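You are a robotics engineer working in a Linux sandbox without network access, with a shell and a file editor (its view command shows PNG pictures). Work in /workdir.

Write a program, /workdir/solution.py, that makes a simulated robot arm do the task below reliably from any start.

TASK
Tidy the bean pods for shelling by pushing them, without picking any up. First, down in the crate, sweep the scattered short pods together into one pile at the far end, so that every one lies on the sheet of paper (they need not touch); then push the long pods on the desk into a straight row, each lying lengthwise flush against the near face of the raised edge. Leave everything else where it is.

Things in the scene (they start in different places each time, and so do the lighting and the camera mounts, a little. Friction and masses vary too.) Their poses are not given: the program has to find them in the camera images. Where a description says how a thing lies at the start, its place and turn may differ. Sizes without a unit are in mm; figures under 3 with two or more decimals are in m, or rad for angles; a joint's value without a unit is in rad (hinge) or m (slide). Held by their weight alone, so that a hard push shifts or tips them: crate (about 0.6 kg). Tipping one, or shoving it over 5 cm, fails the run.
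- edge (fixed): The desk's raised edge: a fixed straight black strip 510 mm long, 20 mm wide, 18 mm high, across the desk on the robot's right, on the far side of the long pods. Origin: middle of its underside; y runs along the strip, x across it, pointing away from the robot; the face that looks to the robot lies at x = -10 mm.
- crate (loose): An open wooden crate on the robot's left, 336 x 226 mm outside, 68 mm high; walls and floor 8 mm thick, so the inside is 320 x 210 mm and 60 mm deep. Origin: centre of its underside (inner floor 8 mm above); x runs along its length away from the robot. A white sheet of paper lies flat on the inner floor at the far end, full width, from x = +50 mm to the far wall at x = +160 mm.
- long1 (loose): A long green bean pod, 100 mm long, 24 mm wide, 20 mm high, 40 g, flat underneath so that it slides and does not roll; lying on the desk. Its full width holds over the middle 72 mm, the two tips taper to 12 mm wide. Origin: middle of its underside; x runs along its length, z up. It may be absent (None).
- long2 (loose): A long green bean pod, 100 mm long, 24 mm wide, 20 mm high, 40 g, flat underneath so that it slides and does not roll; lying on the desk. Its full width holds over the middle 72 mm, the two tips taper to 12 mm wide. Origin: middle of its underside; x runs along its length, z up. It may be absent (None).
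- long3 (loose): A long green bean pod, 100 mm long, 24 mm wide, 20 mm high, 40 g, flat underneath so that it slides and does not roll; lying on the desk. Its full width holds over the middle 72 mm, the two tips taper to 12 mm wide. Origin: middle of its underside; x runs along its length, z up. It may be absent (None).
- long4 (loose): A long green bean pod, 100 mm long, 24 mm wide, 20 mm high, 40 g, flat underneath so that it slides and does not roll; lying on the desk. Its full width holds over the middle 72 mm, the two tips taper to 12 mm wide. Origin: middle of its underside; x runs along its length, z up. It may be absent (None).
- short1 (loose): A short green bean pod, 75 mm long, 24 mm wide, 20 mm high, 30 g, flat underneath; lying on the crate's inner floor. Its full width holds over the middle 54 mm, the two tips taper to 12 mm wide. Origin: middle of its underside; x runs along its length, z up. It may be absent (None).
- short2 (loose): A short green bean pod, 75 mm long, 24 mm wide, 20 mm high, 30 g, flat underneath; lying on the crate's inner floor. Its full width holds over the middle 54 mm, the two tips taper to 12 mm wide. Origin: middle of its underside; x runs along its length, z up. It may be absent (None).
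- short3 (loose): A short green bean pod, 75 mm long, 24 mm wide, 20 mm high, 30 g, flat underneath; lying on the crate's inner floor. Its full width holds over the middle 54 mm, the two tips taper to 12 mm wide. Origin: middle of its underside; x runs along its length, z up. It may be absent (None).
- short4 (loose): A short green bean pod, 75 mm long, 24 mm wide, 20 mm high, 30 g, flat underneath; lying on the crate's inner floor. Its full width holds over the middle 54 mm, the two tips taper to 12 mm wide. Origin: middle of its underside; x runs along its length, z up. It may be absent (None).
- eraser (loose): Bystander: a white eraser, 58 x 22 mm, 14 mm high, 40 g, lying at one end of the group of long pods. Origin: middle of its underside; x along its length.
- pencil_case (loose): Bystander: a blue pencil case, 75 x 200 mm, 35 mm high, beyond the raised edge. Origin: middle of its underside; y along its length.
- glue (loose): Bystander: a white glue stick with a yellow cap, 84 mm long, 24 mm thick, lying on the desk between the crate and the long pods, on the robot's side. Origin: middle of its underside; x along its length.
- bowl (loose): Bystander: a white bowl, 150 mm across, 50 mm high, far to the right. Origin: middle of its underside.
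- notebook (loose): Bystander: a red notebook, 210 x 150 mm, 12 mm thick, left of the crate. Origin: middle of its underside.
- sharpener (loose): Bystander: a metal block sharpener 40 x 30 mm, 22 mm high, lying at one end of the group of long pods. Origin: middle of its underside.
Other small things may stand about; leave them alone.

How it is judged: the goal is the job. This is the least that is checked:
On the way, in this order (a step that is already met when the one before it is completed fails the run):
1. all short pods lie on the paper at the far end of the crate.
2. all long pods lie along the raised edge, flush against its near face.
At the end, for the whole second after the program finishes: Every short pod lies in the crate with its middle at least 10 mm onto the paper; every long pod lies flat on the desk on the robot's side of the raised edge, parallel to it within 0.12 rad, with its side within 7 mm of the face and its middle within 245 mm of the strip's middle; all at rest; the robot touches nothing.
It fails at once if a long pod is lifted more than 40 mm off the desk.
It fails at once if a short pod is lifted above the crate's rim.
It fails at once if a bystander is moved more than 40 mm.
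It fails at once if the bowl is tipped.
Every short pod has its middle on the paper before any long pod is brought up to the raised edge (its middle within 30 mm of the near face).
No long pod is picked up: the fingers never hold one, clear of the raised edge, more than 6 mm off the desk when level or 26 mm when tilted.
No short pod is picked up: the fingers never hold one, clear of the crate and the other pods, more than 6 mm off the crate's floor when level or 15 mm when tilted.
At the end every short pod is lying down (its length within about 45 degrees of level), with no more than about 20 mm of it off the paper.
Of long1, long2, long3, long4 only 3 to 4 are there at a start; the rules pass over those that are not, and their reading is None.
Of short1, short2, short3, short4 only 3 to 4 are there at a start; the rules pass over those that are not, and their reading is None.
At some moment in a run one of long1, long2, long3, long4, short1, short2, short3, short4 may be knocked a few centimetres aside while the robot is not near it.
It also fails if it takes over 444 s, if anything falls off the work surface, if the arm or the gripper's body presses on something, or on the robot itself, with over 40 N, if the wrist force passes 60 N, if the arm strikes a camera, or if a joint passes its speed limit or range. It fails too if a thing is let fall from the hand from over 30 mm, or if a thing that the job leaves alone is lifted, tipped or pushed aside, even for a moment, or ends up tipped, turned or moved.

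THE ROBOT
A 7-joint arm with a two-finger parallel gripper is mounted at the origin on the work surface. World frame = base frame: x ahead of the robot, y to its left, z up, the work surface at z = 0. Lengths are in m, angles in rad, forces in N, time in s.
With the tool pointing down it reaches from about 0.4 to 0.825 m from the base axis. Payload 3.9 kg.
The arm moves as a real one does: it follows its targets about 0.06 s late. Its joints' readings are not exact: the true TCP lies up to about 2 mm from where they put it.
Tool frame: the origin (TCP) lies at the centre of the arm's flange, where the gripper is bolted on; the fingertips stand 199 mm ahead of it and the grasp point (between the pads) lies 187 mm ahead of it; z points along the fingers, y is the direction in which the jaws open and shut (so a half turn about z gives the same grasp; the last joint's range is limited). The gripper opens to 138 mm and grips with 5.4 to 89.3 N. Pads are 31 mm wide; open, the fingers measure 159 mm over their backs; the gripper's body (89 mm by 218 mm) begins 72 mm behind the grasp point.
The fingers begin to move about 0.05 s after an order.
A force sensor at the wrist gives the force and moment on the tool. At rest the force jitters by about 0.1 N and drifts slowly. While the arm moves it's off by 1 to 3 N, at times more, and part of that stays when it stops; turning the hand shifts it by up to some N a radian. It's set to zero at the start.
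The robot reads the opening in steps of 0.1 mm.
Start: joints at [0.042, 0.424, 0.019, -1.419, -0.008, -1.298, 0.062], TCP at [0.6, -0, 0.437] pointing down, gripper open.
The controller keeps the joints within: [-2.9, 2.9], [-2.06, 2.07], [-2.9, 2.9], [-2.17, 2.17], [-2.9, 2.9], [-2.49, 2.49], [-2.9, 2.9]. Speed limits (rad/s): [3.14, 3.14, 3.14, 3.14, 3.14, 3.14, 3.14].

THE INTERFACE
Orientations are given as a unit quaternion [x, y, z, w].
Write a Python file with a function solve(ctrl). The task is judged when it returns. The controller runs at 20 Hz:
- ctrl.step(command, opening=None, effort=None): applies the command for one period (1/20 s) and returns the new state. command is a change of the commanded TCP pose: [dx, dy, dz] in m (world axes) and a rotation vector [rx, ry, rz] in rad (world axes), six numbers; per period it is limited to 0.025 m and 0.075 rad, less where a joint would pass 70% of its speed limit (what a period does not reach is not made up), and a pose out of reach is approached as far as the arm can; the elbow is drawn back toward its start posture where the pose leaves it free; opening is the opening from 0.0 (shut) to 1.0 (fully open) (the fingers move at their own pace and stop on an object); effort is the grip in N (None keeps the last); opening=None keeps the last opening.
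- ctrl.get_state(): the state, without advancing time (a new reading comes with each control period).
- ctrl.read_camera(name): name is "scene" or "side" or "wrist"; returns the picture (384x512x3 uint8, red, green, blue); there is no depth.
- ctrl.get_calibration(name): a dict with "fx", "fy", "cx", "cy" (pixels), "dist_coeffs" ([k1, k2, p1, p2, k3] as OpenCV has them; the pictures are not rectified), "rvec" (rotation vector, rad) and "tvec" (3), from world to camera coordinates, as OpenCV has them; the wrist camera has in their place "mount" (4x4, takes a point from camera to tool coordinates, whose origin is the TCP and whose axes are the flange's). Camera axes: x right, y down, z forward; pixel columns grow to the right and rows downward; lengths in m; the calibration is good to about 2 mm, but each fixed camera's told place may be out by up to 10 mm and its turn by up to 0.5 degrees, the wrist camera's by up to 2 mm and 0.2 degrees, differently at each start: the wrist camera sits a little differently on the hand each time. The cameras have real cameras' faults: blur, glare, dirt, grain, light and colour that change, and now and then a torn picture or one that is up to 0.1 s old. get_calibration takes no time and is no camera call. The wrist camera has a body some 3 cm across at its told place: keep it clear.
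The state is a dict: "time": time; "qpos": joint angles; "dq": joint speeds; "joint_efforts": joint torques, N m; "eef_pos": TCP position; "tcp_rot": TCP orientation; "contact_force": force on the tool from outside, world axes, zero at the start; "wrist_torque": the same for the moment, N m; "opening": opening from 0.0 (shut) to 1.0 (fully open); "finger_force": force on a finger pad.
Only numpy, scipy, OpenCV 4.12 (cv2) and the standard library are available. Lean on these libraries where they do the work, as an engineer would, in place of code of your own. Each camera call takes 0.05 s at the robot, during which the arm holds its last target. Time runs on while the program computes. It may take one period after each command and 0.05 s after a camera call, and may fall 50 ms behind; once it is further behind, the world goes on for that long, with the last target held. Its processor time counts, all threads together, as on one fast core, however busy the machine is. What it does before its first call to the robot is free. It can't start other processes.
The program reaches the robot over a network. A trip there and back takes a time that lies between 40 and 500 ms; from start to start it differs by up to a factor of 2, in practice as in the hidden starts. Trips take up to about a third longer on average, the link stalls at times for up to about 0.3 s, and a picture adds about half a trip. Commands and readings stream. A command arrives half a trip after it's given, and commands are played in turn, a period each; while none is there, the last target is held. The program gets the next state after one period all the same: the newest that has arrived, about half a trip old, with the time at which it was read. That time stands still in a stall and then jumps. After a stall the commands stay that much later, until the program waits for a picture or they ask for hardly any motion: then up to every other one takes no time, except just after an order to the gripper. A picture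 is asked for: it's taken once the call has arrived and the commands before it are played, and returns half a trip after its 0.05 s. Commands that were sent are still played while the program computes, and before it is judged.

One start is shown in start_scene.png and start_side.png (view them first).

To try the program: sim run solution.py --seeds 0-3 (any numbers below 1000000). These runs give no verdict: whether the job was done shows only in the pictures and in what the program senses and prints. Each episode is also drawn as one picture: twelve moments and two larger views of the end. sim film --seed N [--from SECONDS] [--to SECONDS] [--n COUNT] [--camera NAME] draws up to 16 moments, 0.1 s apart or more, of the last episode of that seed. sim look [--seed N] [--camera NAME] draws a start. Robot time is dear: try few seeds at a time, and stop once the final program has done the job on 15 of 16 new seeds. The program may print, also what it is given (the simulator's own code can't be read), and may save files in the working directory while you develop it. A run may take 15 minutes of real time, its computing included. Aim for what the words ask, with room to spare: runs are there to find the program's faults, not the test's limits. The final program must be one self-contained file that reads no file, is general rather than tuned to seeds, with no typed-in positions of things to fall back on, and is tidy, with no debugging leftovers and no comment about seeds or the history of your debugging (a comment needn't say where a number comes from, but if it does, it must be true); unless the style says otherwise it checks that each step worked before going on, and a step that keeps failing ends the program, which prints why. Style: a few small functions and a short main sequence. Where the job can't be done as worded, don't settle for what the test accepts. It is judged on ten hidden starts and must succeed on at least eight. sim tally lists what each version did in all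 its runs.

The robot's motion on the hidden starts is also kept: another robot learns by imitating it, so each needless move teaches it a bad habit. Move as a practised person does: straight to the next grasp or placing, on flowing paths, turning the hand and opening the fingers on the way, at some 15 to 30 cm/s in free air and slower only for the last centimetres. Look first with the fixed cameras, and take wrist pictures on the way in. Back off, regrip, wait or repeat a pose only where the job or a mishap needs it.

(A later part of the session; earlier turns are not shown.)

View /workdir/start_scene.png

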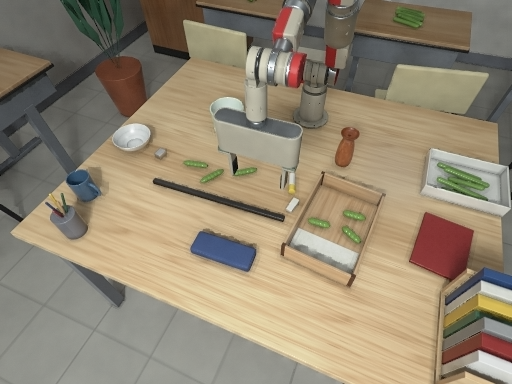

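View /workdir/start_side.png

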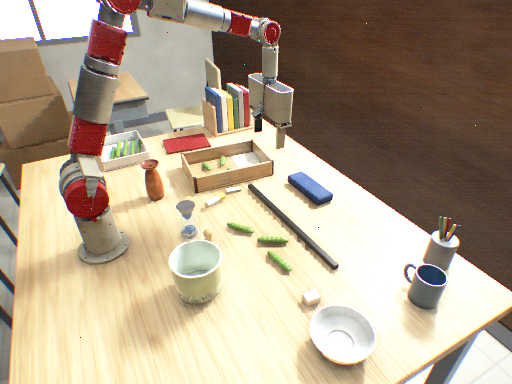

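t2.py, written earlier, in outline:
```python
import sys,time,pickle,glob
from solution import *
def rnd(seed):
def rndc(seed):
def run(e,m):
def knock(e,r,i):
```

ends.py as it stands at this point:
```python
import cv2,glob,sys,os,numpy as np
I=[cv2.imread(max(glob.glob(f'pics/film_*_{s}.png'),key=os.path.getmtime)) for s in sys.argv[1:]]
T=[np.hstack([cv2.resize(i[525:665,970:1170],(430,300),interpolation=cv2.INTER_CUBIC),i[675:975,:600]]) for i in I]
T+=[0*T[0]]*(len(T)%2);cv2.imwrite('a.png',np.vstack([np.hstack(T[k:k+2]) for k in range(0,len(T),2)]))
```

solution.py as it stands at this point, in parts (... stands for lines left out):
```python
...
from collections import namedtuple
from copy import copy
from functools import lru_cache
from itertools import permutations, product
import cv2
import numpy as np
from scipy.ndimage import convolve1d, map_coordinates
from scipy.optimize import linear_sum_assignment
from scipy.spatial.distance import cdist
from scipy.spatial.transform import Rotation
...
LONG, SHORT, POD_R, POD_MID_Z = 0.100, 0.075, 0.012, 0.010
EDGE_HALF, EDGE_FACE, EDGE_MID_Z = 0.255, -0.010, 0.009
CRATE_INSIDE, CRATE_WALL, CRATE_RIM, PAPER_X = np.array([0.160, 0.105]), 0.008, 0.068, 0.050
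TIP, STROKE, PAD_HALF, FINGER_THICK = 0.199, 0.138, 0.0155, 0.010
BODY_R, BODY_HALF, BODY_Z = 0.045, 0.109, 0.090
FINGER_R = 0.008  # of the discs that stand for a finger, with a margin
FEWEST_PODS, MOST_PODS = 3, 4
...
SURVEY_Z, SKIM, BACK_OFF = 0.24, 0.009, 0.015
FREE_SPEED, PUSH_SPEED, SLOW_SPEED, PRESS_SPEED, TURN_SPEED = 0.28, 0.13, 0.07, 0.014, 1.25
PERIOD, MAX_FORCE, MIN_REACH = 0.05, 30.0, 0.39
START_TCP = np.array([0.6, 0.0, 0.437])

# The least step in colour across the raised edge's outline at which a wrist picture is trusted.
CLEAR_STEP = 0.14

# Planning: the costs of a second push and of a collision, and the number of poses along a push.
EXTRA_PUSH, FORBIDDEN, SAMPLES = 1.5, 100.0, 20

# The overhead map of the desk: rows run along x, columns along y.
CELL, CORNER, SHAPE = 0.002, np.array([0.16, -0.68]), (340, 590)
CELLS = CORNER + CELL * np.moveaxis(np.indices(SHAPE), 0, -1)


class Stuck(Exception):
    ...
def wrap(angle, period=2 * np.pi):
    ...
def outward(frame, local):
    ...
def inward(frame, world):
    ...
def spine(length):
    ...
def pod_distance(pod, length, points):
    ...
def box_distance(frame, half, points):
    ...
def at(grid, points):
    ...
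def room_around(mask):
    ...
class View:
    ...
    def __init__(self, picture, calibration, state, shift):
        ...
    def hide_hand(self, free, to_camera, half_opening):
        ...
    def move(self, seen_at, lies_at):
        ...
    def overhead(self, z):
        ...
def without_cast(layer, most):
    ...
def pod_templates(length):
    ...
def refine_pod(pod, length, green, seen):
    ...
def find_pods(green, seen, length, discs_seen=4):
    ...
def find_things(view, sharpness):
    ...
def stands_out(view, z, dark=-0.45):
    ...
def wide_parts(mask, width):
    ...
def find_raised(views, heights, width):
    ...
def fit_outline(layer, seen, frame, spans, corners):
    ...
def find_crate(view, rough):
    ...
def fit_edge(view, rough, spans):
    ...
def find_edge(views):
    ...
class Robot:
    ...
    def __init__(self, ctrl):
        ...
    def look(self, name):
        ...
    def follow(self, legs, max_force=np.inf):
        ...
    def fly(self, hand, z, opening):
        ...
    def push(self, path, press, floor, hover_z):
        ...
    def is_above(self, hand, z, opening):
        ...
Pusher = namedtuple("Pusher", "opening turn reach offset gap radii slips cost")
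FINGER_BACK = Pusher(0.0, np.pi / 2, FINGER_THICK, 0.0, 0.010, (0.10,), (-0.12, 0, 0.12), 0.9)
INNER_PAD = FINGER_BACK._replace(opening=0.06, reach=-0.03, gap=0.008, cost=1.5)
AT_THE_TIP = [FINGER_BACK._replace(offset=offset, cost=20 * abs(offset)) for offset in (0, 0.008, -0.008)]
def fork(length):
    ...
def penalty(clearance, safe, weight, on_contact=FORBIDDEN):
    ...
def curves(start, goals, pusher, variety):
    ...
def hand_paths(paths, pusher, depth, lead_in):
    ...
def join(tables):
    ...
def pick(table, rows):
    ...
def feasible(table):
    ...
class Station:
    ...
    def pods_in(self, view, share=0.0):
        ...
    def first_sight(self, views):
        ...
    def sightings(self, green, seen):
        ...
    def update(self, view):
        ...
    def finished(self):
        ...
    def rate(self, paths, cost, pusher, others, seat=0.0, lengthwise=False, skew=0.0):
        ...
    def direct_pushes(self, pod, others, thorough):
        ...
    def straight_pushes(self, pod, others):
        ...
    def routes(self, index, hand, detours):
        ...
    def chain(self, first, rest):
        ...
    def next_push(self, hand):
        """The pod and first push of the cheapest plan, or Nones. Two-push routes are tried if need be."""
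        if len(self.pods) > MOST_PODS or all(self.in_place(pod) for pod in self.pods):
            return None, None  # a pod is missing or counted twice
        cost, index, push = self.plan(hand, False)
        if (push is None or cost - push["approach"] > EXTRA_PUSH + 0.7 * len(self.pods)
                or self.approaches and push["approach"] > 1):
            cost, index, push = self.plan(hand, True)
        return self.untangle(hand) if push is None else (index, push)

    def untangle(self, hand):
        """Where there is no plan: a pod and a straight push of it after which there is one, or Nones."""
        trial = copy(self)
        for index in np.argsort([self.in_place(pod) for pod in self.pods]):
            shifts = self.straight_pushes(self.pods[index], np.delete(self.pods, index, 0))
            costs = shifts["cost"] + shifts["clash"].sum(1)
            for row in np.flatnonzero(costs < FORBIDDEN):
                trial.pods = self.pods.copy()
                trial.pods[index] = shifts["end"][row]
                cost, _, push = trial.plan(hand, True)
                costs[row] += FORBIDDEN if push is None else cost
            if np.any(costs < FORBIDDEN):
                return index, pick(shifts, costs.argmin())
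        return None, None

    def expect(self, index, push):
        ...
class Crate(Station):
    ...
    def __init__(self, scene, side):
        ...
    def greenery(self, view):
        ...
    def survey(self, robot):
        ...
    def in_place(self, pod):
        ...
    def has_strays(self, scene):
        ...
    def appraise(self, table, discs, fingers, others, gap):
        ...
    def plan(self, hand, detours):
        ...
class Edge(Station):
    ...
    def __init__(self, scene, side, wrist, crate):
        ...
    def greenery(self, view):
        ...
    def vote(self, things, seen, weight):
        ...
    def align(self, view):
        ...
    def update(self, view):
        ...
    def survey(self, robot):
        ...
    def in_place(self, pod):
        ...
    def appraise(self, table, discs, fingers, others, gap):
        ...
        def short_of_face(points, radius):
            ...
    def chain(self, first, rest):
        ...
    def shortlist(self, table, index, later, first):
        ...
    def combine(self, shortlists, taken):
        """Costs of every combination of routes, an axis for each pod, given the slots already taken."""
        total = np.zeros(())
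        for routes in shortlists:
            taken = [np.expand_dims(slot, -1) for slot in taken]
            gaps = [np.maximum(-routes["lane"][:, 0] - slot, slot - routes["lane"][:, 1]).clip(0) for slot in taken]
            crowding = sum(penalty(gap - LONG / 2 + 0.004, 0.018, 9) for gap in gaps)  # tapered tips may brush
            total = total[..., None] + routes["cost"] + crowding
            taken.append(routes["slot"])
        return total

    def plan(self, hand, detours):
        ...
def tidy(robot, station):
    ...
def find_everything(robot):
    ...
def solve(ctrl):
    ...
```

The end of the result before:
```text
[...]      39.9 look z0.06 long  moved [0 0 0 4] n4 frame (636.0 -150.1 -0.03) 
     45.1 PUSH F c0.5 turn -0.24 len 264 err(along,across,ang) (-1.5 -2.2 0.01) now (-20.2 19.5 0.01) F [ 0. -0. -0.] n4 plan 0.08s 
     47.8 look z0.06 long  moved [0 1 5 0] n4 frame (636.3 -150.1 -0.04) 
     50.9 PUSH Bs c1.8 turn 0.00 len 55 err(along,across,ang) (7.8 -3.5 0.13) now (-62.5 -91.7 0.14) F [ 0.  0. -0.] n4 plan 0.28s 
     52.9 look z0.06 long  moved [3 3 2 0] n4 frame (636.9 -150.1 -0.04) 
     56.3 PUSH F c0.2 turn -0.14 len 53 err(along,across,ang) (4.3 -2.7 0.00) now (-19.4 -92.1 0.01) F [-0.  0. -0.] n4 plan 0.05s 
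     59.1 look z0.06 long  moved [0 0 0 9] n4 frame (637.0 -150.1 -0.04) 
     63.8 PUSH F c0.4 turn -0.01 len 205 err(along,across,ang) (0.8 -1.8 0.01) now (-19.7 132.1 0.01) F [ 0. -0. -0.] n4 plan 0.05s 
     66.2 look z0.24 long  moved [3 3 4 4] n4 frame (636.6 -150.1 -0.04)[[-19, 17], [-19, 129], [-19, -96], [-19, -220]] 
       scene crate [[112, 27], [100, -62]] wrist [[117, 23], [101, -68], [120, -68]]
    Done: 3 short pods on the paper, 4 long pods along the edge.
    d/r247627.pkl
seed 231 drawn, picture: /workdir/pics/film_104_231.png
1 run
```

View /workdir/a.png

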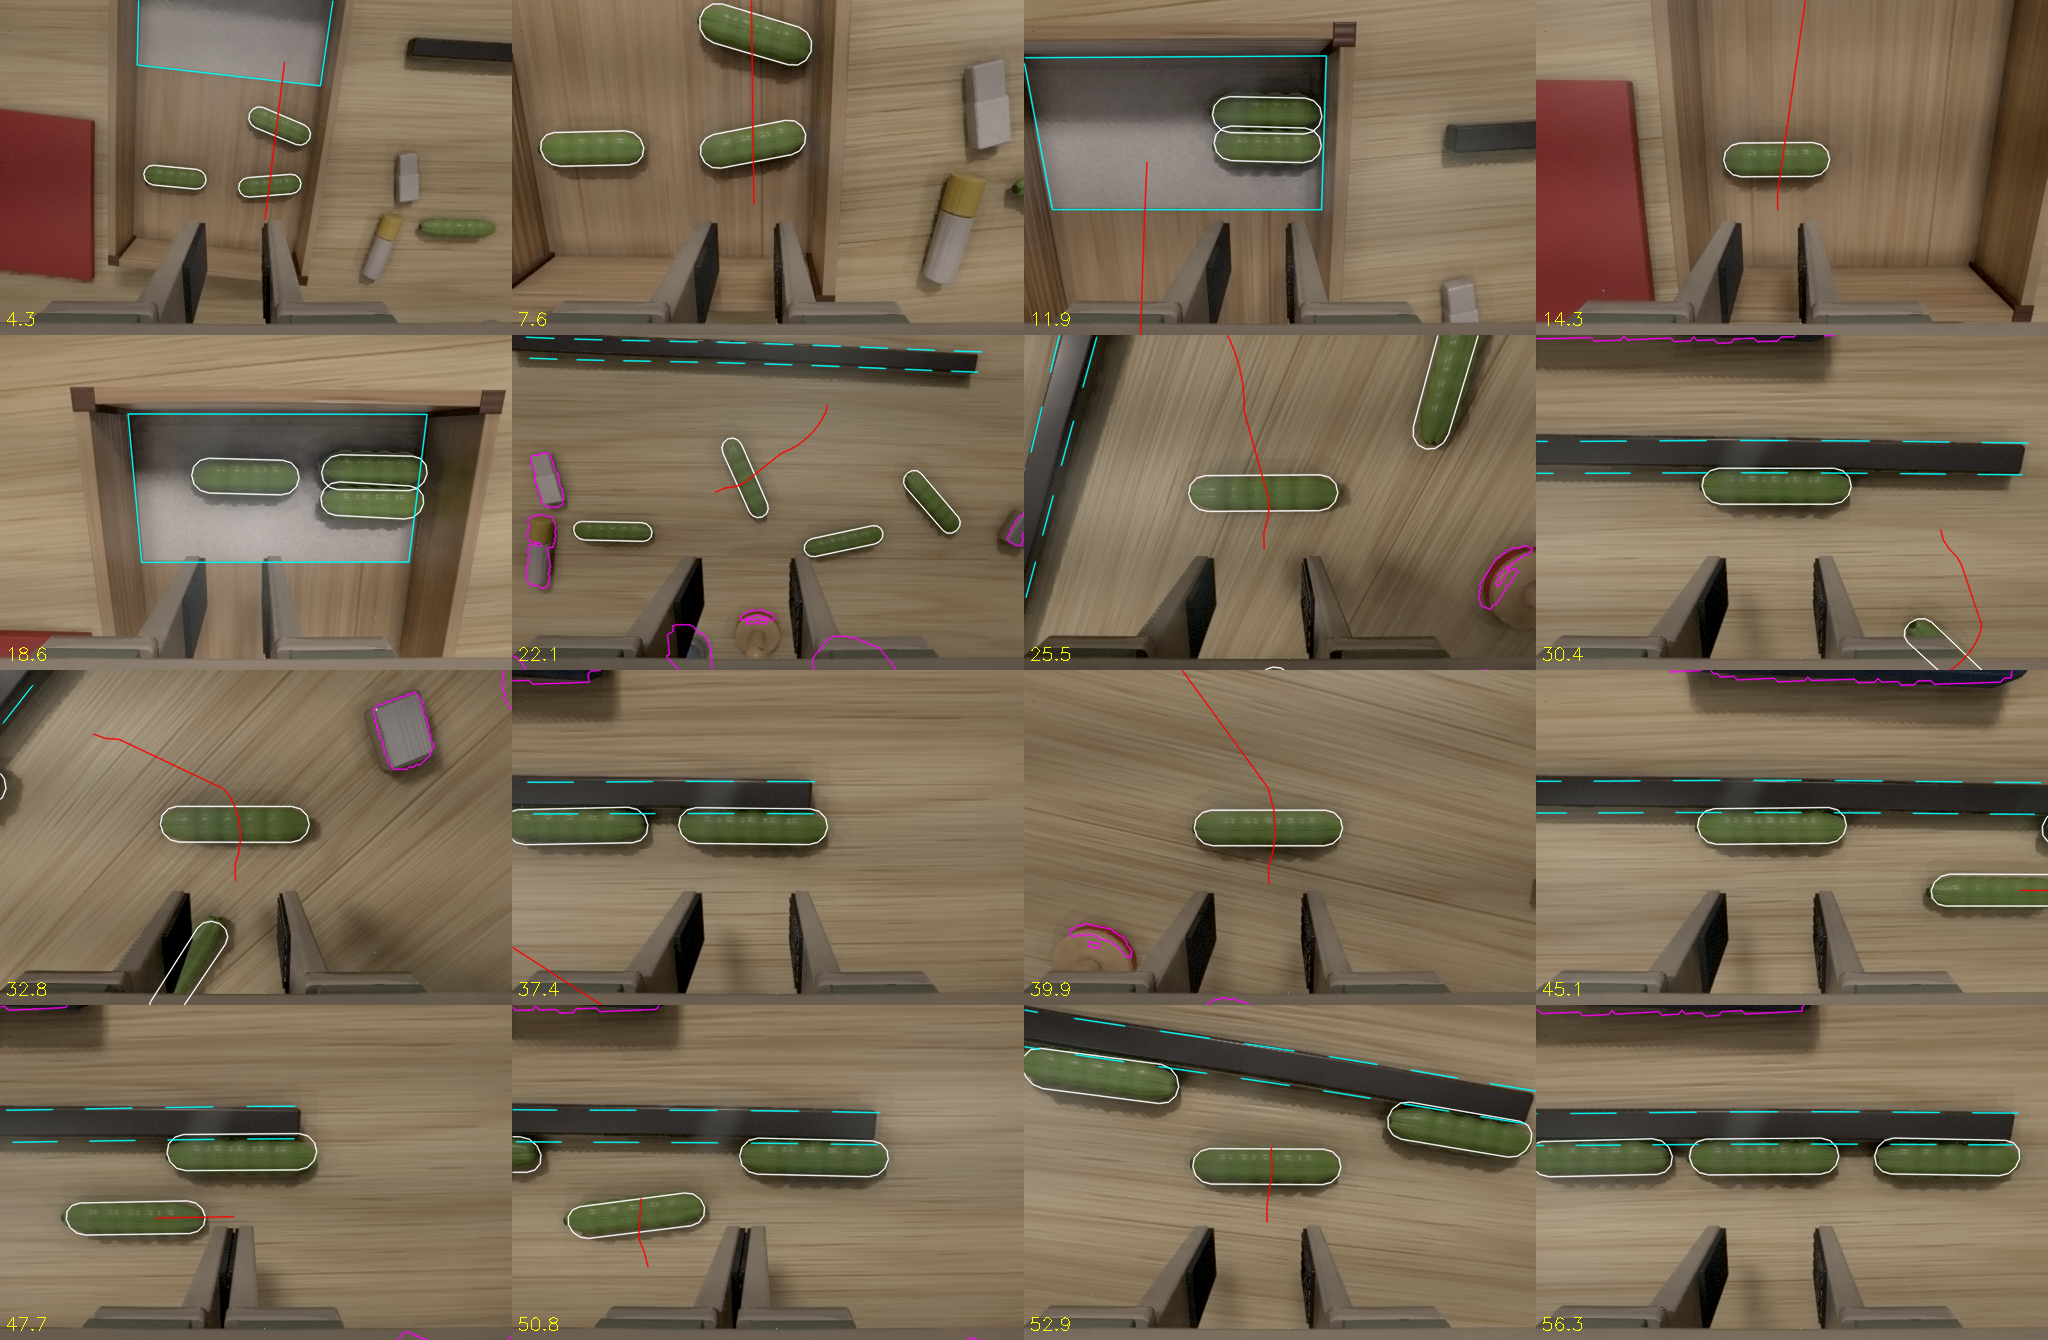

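```bash
cd /workdir && sim film --seed 231 --n 1 >/dev/null; cat > t19.py <<'E'
import pickle,sys,time
from solution import *
import t2
D=pickle.load(open('d/r247627.pkl','rb'));ev=[e for e in D['ev'] if e[0]=='plan' and e[2][0]=='l'][1]
def mk(P):
    e=Edge.__new__(Edge);e.frame=ev[4];e.pods=outward(e.frame,np.array(P));e.room=room_around(ev[7]);e.headroom=np.ones(SHAPE);e.count=len(P);return e
h=np.pi/2;I=[]
if len(sys.argv)>1:
    e=mk([(-.02,.145,h),(-.02,-.089,h),(-.052,0,-.68),(-.157,-.231,.72)])
    for i in (2,3):
        t=e.routes(i,np.array([.46,-.2,0]),True);o=np.argsort(t['cost'])[:4];print(i,len(t['cost']),t['cost'][o].round(1),t['slot'][o].round(3),t['lane'][o].round(3).tolist(),t['clash'][o].round(1).tolist())
        t=e.straight_pushes(e.pods[i],np.delete(e.pods,i,0));print('  shifts',(t['cost']+t['clash'].sum(1)).round(1),inward(e.frame,t['end'])[:,:2].round(3).tolist())
    print(t2.run(e,ev[7])[:2]);sys.exit()
r=np.random.default_rng(0);bad=0;N=[]
for k in range(60):
    while True:
        ys=np.array([-.18,-.06,.06,.18])+r.uniform(-.01,.01,4)+r.uniform(-.03,.03);i=r.integers(4);a=r.choice([-1,1])*r.uniform(.2,1.4)
        P=[(-.021,y,h) for y in ys];P[i]=(-.010-.009-.041*abs(np.sin(a))-r.uniform(0,.012),ys[i]+r.uniform(-.05,.05),h+a)
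        d=outward(np.array(P[i]),spine(LONG))
        if all(pod_distance(np.array(P[j]),LONG,d).min()>.007 for j in range(4) if j!=i):break
    e=mk(P);log,T,img=t2.run(e,ev[7]);N.append(len(log))
    if not e.finished() or len(log)>3:print(k,np.round(P[i],3),log,round(T,1));I.append(img)
    bad+=not e.finished()
print('bad',bad,np.bincount(N))
if I:I=I[:16];I+=[0*I[0]]*(-len(I)%4);cv2.imwrite('a.png',np.vstack([np.hstack(I[i:i+4]) for i in range(0,len(I),4)]))
E
python3 t19.py x; python3 t19.py
```

```text
2 144 [0.3 0.3 0.3 0.3] [0.005 0.006 0.007 0.007] [[0.046, 0.055], [0.046, 0.056], [0.046, 0.057], [0.046, 0.057]] [[0.0, 5.0, 0.0], [0.0, 4.5, 0.0], [0.0, 1.0, 0.0], [0.0, 1.0, 0.0]]
  shifts [7.7 7.8 7.9] [[-0.065, -0.016], [-0.08, -0.035], [-0.096, -0.054]]
3 1306 [0.3 0.3 0.3 0.3] [-0.258 -0.258 -0.262 -0.265] [[0.308, -0.208], [0.308, -0.208], [0.312, -0.212], [0.315, -0.215]] [[0.0, 0.0, 0.0], [0.0, 0.0, 0.0], [0.0, 0.0, 0.0], [0.0, 0.0, 0.0]]
  shifts [1.6 1.6 1.7 1.8 1.9 2.  1.6 1.7 1.8 1.6 1.6 1.7 1.8 1.9 2.  1.6 1.7 1.8] [[-0.146, -0.221], [-0.134, -0.211], [-0.123, -0.201], [-0.112, -0.191], [-0.097, -0.178], [-0.082, -0.165], [-0.17, -0.216], [-0.187, -0.197], [-0.203, -0.178], [-0.168, -0.241], [-0.18, -0.251], [-0.191, -0.261], [-0.202, -0.271], [-0.217, -0.284], [-0.232, -0.297], [-0.144, -0.246], [-0.127, -0.265], [-0.111, -0.284]]
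(['Hs3.4', 'F2.1', 'F2.9'], 1.0866084098815918)
22 [-0.062  0.19   0.369] ['STUCK'] 0
23 [-0.064  0.231  0.521] ['STUCK'] 0
39 [-0.057  0.21   0.621] ['STUCK'] 0
44 [-0.04  -0.145  1.29 ] ['STUCK'] 0
57 [-0.036  0.105  1.363] ['STUCK'] 0
bad 5 [ 0 45 14  1]
```

```bash
cd /workdir && sed -i "s/(-.052,0,-.68)/(-.050,float(sys.argv[1]),-.68)/" t19.py && for y in 0 -0.004 -0.008; do python3 t19.py $y | tail -1; done; python3 - <<'E'
s=open('solution.py').read()
def rep(a,b):
    global s
    assert s.count(a)==1,a
    s=s.replace(a,b)
rep('''            gaps = [np.maximum(-routes["lane"][:, 0] - slot, slot - routes["lane"][:, 1]).clip(0) for slot in taken]
            crowding = sum(penalty(gap - LONG / 2 + 0.004, 0.018, 9) for gap in gaps)  # tapered tips may brush
            total = total[..., None] + routes["cost"] + crowding
''','''            total = total[..., None] + routes["cost"]
            for slot in taken:  # pods may brush on the way, but must fit side by side in the end
                gap = np.maximum(-routes["lane"][:, 0] - slot, slot - routes["lane"][:, 1]).clip(0) - LONG / 2
                total = total + penalty(gap, 0.014, 4, 8) + FORBIDDEN * (abs(routes["slot"] - slot) < LONG - 0.004)
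''')
rep('''        return self.untangle(hand) if push is None else (index, push)
''','''        if push is None or cost > TANGLED:
            return self.untangle(hand, cost) or (index, push)
        return index, push
''')
rep('''    def untangle(self, hand):
        """Where there is no plan: a pod and a straight push of it after which there is one, or Nones."""''','''    def untangle(self, hand, to_beat):
        """A pod and a straight push of it that open the way for a cheaper plan, if there are any."""''')
rep("np.flatnonzero(costs < FORBIDDEN):\n                trial","np.flatnonzero(costs < to_beat):\n                trial")
rep('''            if np.any(costs < FORBIDDEN):
                return index, pick(shifts, costs.argmin())
        return None, None
''','''            if np.any(costs < to_beat):
                return index, pick(shifts, costs.argmin())
        return None
''')
rep('''# Planning: the costs of a second push and of a collision, and the number of poses along a push.
EXTRA_PUSH, FORBIDDEN, SAMPLES = 1.5, 100.0, 20''','''# Planning: the costs of a second push, of a plan worth rethinking and of a collision; the poses along a push.
EXTRA_PUSH, TANGLED, FORBIDDEN, SAMPLES = 1.5, 40.0, 100.0, 20''')
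open('solution.py','w').write(s)
E
echo new; for y in 0 -0.004 -0.008; do python3 t19.py $y | tail -1; done; python3 t19.py; cp a.png b.png; python3 t2.py e 0 100 > e2.log; grep -c True e2.log; diff <(cut -d']' -f1 e.log | head -100 | sed "s/[0-9]*\.[0-9]//g") <(cut -d']' -f1 e2.log| sed "s/[0-9]*\.[0-9]//g") | grep '^[<>]'
```

View /workdir/b.png

```text
(['STUCK'], 0)
(['STUCK'], 0)
(['STUCK'], 0)
new
(['F2.1', 'F2.9'], 0.2863762378692627)
(['Hs5.2', 'F2.0', 'F2.9'], 0.29808473587036133)
(['Hs5.2', 'F2.0', 'F2.8'], 0.2991960048675537)
22 [-0.062  0.19   0.369] ['STUCK'] 0
23 [-0.064  0.231  0.521] ['STUCK'] 0
39 [-0.057  0.21   0.621] ['STUCK'] 0
bad 3 [ 0 46 13  1]
100
< 29 4 True ['F', 'F', 'Bs', 'F', 'F'
> 29 4 True ['F', 'F', 'F', 'F'
< 65 4 False ['STUCK'
> 65 4 True ['Bs', 'Fs', 'Hs', 'F', 'B', 'F', 'Bs', 'F'
```

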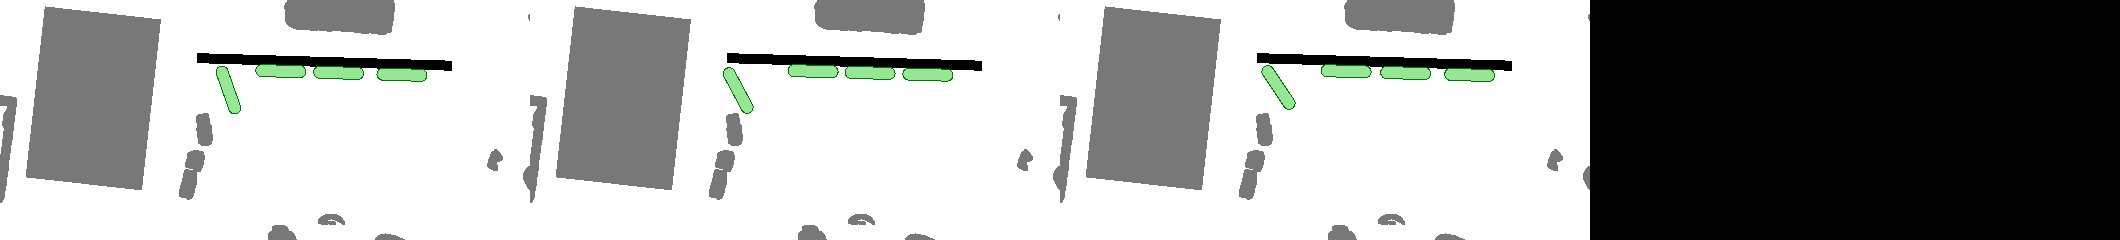

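```bash
cd /workdir && python3 t2.py ek 0 40 | grep -c True; python3 t2.py cb 0 40 | grep -c True; python3 t2.py ck 0 40 | grep -c True; awk 'length>120' solution.py; cp solution.py v9.py; for s in 240-243 244-247; do sim run solution.py --seeds $s | grep -v 'drawn\|printed\|run$'; done | tee final3.log; python3 ends.py 240 241 242 243 244 245 246 247; sim tally | tail -1
```

View /workdir/a.png

```text
40
40
40
seed 240: ran (57.96 s, 4.01 s of it while the program computed)
  peaks (forces smoothed over 0.04 s; joint_speed as a share of its limit): {'wrist_N': 11.24, 'joint_speed': 0.44}
    Done: 4 short pods on the paper, 4 long pods along the edge.
seed 241: ran (42.88 s, 2.11 s of it while the program computed)
  peaks (forces smoothed over 0.04 s; joint_speed as a share of its limit): {'wrist_N': 5.5, 'joint_speed': 0.33}
    Done: 4 short pods on the paper, 3 long pods along the edge.
seed 242: ran (42.77 s, 1.94 s of it while the program computed)
  peaks (forces smoothed over 0.04 s; joint_speed as a share of its limit): {'wrist_N': 8.14, 'joint_speed': 0.43}
    Done: 3 short pods on the paper, 3 long pods along the edge.
seed 243: ran (45.95 s, 2.08 s of it while the program computed)
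  peaks (forces smoothed over 0.04 s; joint_speed as a share of its limit): {'wrist_N': 7.99, 'joint_speed': 0.48}
    Done: 4 short pods on the paper, 3 long pods along the edge.
seed 244: ran (48.59 s, 2.31 s of it while the program computed)
  peaks (forces smoothed over 0.04 s; joint_speed as a share of its limit): {'wrist_N': 6.42, 'joint_speed': 0.35}
    Done: 4 short pods on the paper, 3 long pods along the edge.
seed 245: ran (45.48 s, 2.13 s of it while the program computed)
  peaks (forces smoothed over 0.04 s; joint_speed as a share of its limit): {'wrist_N': 15.12, 'joint_speed': 0.36}
    Done: 3 short pods on the paper, 3 long pods along the edge.
seed 246: ran (56.52 s, 3.36 s of it while the program computed)
  peaks (forces smoothed over 0.04 s; joint_speed as a share of its limit): {'wrist_N': 6.19, 'joint_speed': 0.44}
    Done: 3 short pods on the paper, 4 long pods along the edge.
seed 247: ran (48.22 s, 2.8 s of it while the program computed)
  peaks (forces smoothed over 0.04 s; joint_speed as a share of its limit): {'wrist_N': 7.51, 'joint_speed': 0.37}
    Done: 3 short pods on the paper, 3 long pods along the edge.
version 25, solution.py as it stands: 8 runs, on seeds 240-247; peak wrist force 15 N, highest fall 1 mm, largest shift of a thing to be left alone 0 mm
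```

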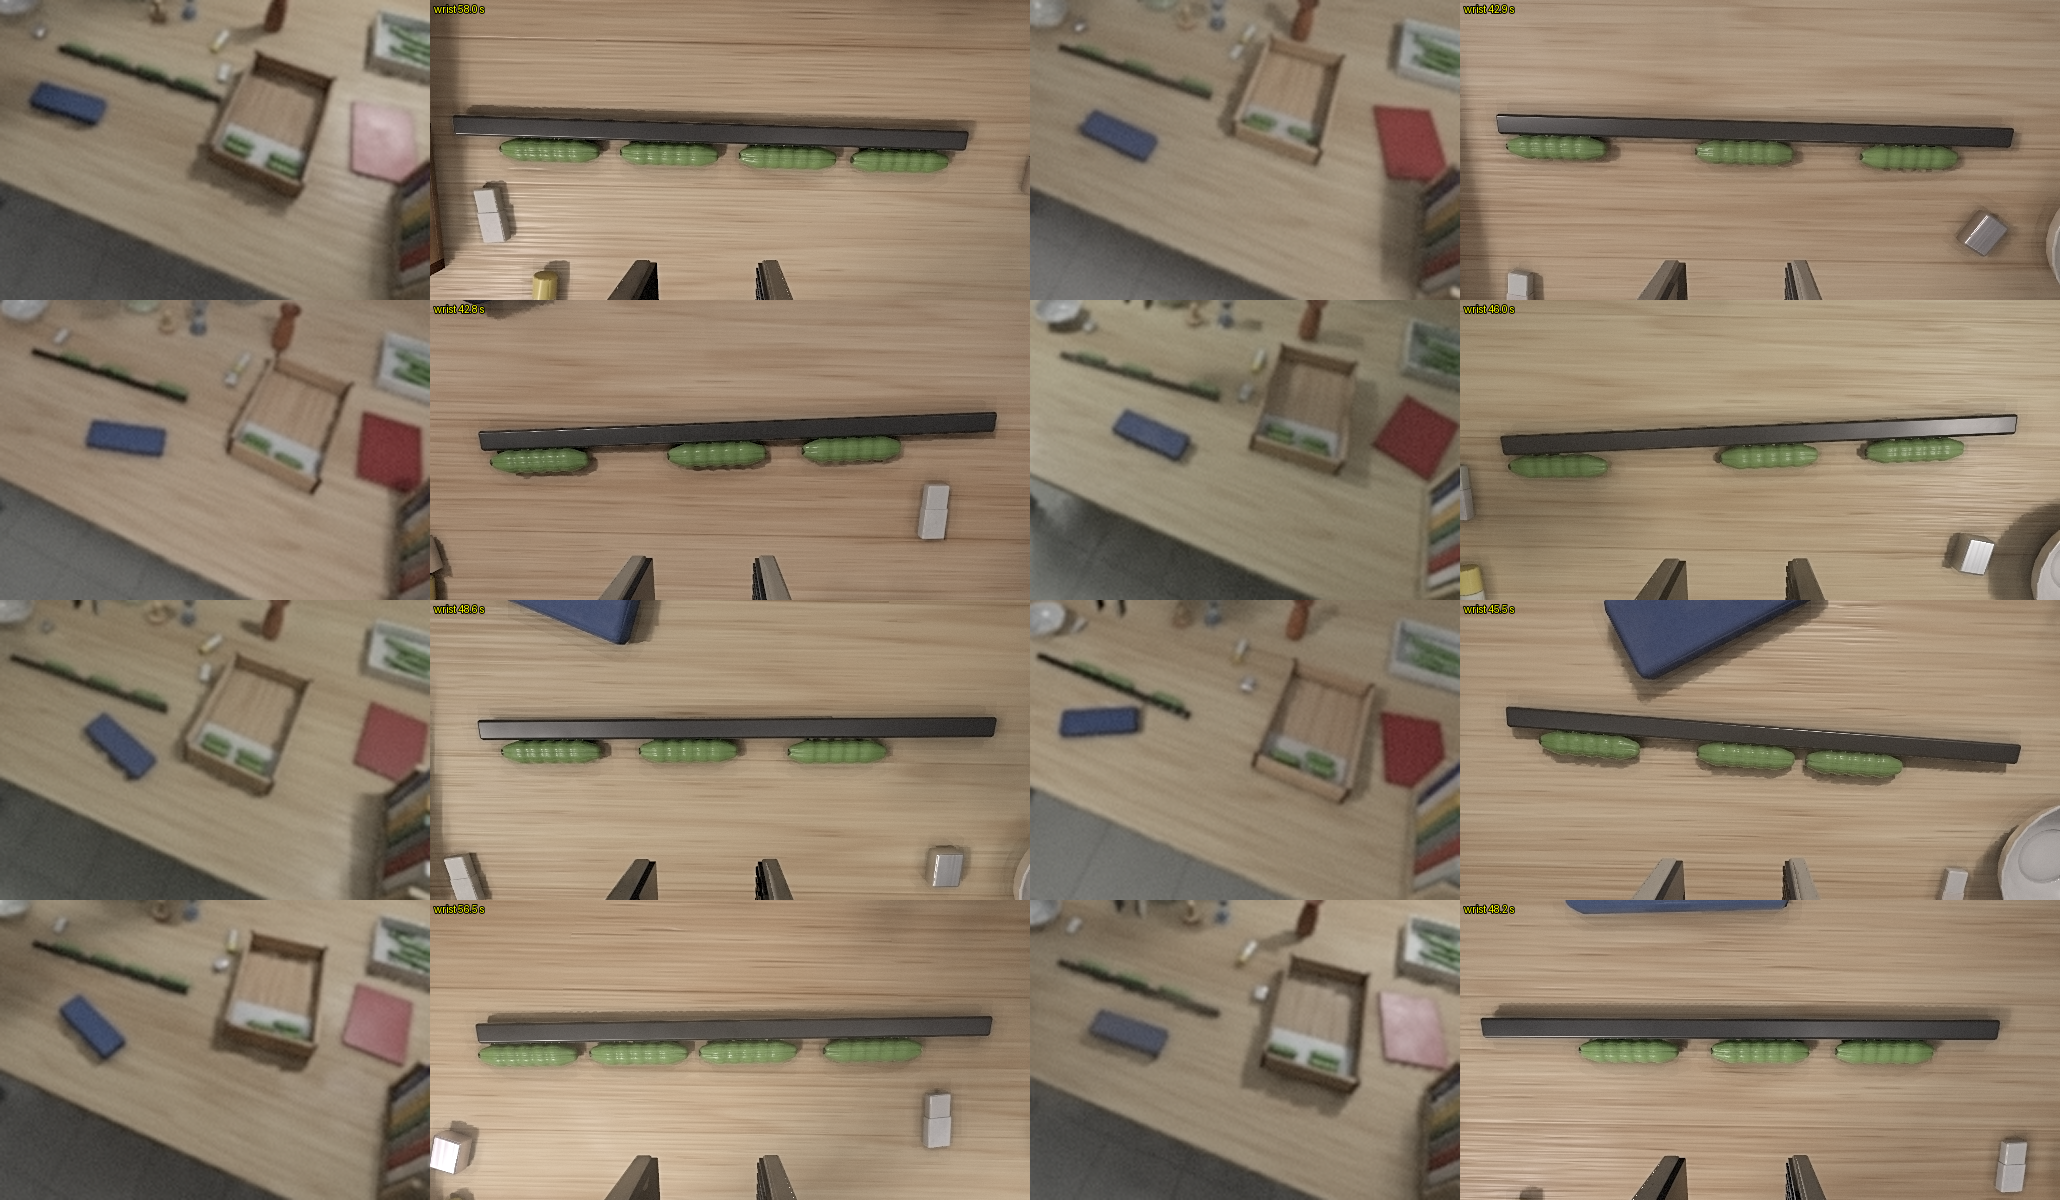

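```bash
cd /workdir && for s in 248-251 252-255; do sim run solution.py --seeds $s | grep -v 'drawn\|printed\|run$'; done | tee final4.log; python3 ends.py 248 249 250 251 252 253 254 255; sim tally | tail -9; cmp solution.py v9.py; grep -n -i 'seed\|debug\|open(' solution.py; python3 - <<'E'
import ast,re
s=open('solution.py').read();t=ast.parse(s)
names=[n.name for n in ast.walk(t) if isinstance(n,(ast.FunctionDef,ast.ClassDef))]+re.findall(r'\b[A-Z][A-Z_]{2,}\b',s)
print('unused:',{n for n in names if len(re.findall(r'\b'+n+r'\b',s))<2}, len(s.splitlines()))
E
```

View /workdir/a.png

```text
seed 248: ran (43.51 s, 2.52 s of it while the program computed)
  peaks (forces smoothed over 0.04 s; joint_speed as a share of its limit): {'wrist_N': 7.6, 'joint_speed': 0.39}
    Done: 4 short pods on the paper, 3 long pods along the edge.
seed 249: ran (45.61 s, 2.27 s of it while the program computed)
  peaks (forces smoothed over 0.04 s; joint_speed as a share of its limit): {'wrist_N': 8.58, 'joint_speed': 0.38}
    Done: 4 short pods on the paper, 3 long pods along the edge.
seed 250: ran (45.93 s, 2.24 s of it while the program computed)
  peaks (forces smoothed over 0.04 s; joint_speed as a share of its limit): {'wrist_N': 8.82, 'joint_speed': 0.38}
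    Done: 4 short pods on the paper, 3 long pods along the edge.
seed 251: ran (67.93 s, 3.19 s of it while the program computed)
  peaks (forces smoothed over 0.04 s; joint_speed as a share of its limit): {'wrist_N': 6.63, 'joint_speed': 0.5}
    Done: 4 short pods on the paper, 3 long pods along the edge.
seed 252: ran (43.27 s, 1.97 s of it while the program computed)
  peaks (forces smoothed over 0.04 s; joint_speed as a share of its limit): {'wrist_N': 7.97, 'joint_speed': 0.36}
    Done: 3 short pods on the paper, 3 long pods along the edge.
seed 253: ran (54.75 s, 3.32 s of it while the program computed)
  peaks (forces smoothed over 0.04 s; joint_speed as a share of its limit): {'wrist_N': 4.7, 'joint_speed': 0.47}
    Done: 3 short pods on the paper, 4 long pods along the edge.
seed 254: ran (47.0 s, 2.32 s of it while the program computed)
  peaks (forces smoothed over 0.04 s; joint_speed as a share of its limit): {'wrist_N': 9.86, 'joint_speed': 0.41}
    Done: 4 short pods on the paper, 3 long pods along the edge.
seed 255: ran (57.54 s, 4.22 s of it while the program computed)
  peaks (forces smoothed over 0.04 s; joint_speed as a share of its limit): {'wrist_N': 15.05, 'joint_speed': 0.42}
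    Done: 3 short pods on the paper, 4 long pods along the edge.
version 17, dev.py: 14 runs, on seeds 153,160-172; peak wrist force 20 N, highest fall 1 mm, largest shift of a thing to be left alone 0 mm
version 18, solution.py: 4 runs, on seeds 172-175; peak wrist force 18 N, highest fall 0 mm, largest shift of a thing to be left alone 0 mm
version 19, solution.py: 6 runs, on seeds 169,172,200-203; peak wrist force 62 N, highest fall 0 mm, largest shift of a thing to be left alone 0 mm
version 20, dev.py: 1 runs, on seeds 203; peak wrist force 61 N, highest fall 0 mm, largest shift of a thing to be left alone 0 mm
version 21, dev.py: 3 runs, on seeds 131,203,217; peak wrist force 9 N, highest fall 2 mm, largest shift of a thing to be left alone 0 mm
version 22, solution.py: 8 runs, on seeds 210-217; peak wrist force 14 N, highest fall 0 mm, largest shift of a thing to be left alone 0 mm
version 23, solution.py: 8 runs, on seeds 217,230-236; peak wrist force 12 N, highest fall 0 mm, largest shift of a thing to be left alone 0 mm
version 24, dev.py: 1 runs, on seeds 231; peak wrist force 8 N, highest fall 0 mm, largest shift of a thing to be left alone 0 mm
version 25, solution.py as it stands: 16 runs, on seeds 240-255; peak wrist force 15 N, highest fall 1 mm, largest shift of a thing to be left alone 0 mm
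unused: {'MORPH_BLACKHAT', 'MORPH_ELLIPSE', 'INTER_LINEAR', 'solve'} 850
```

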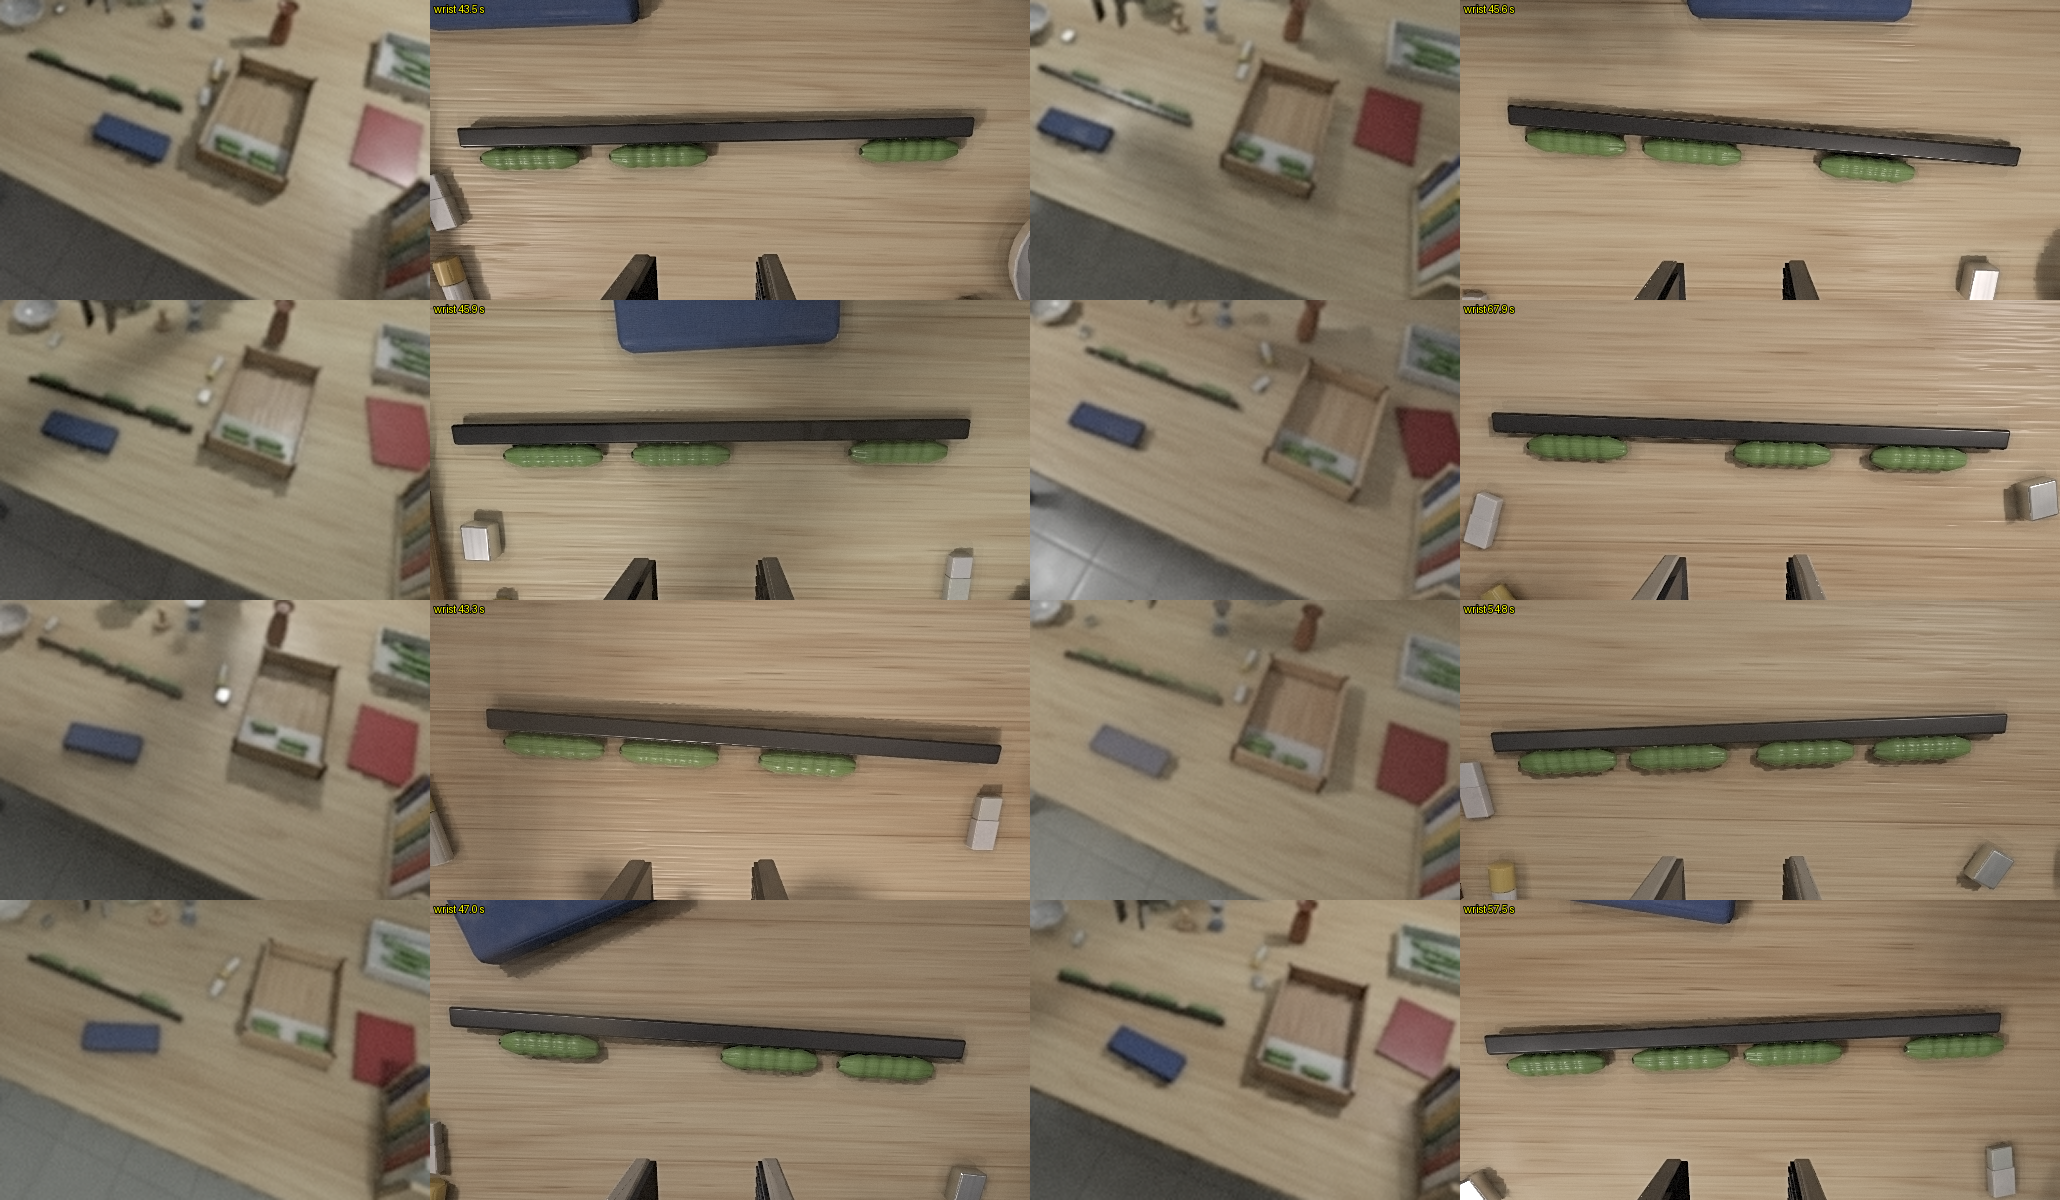

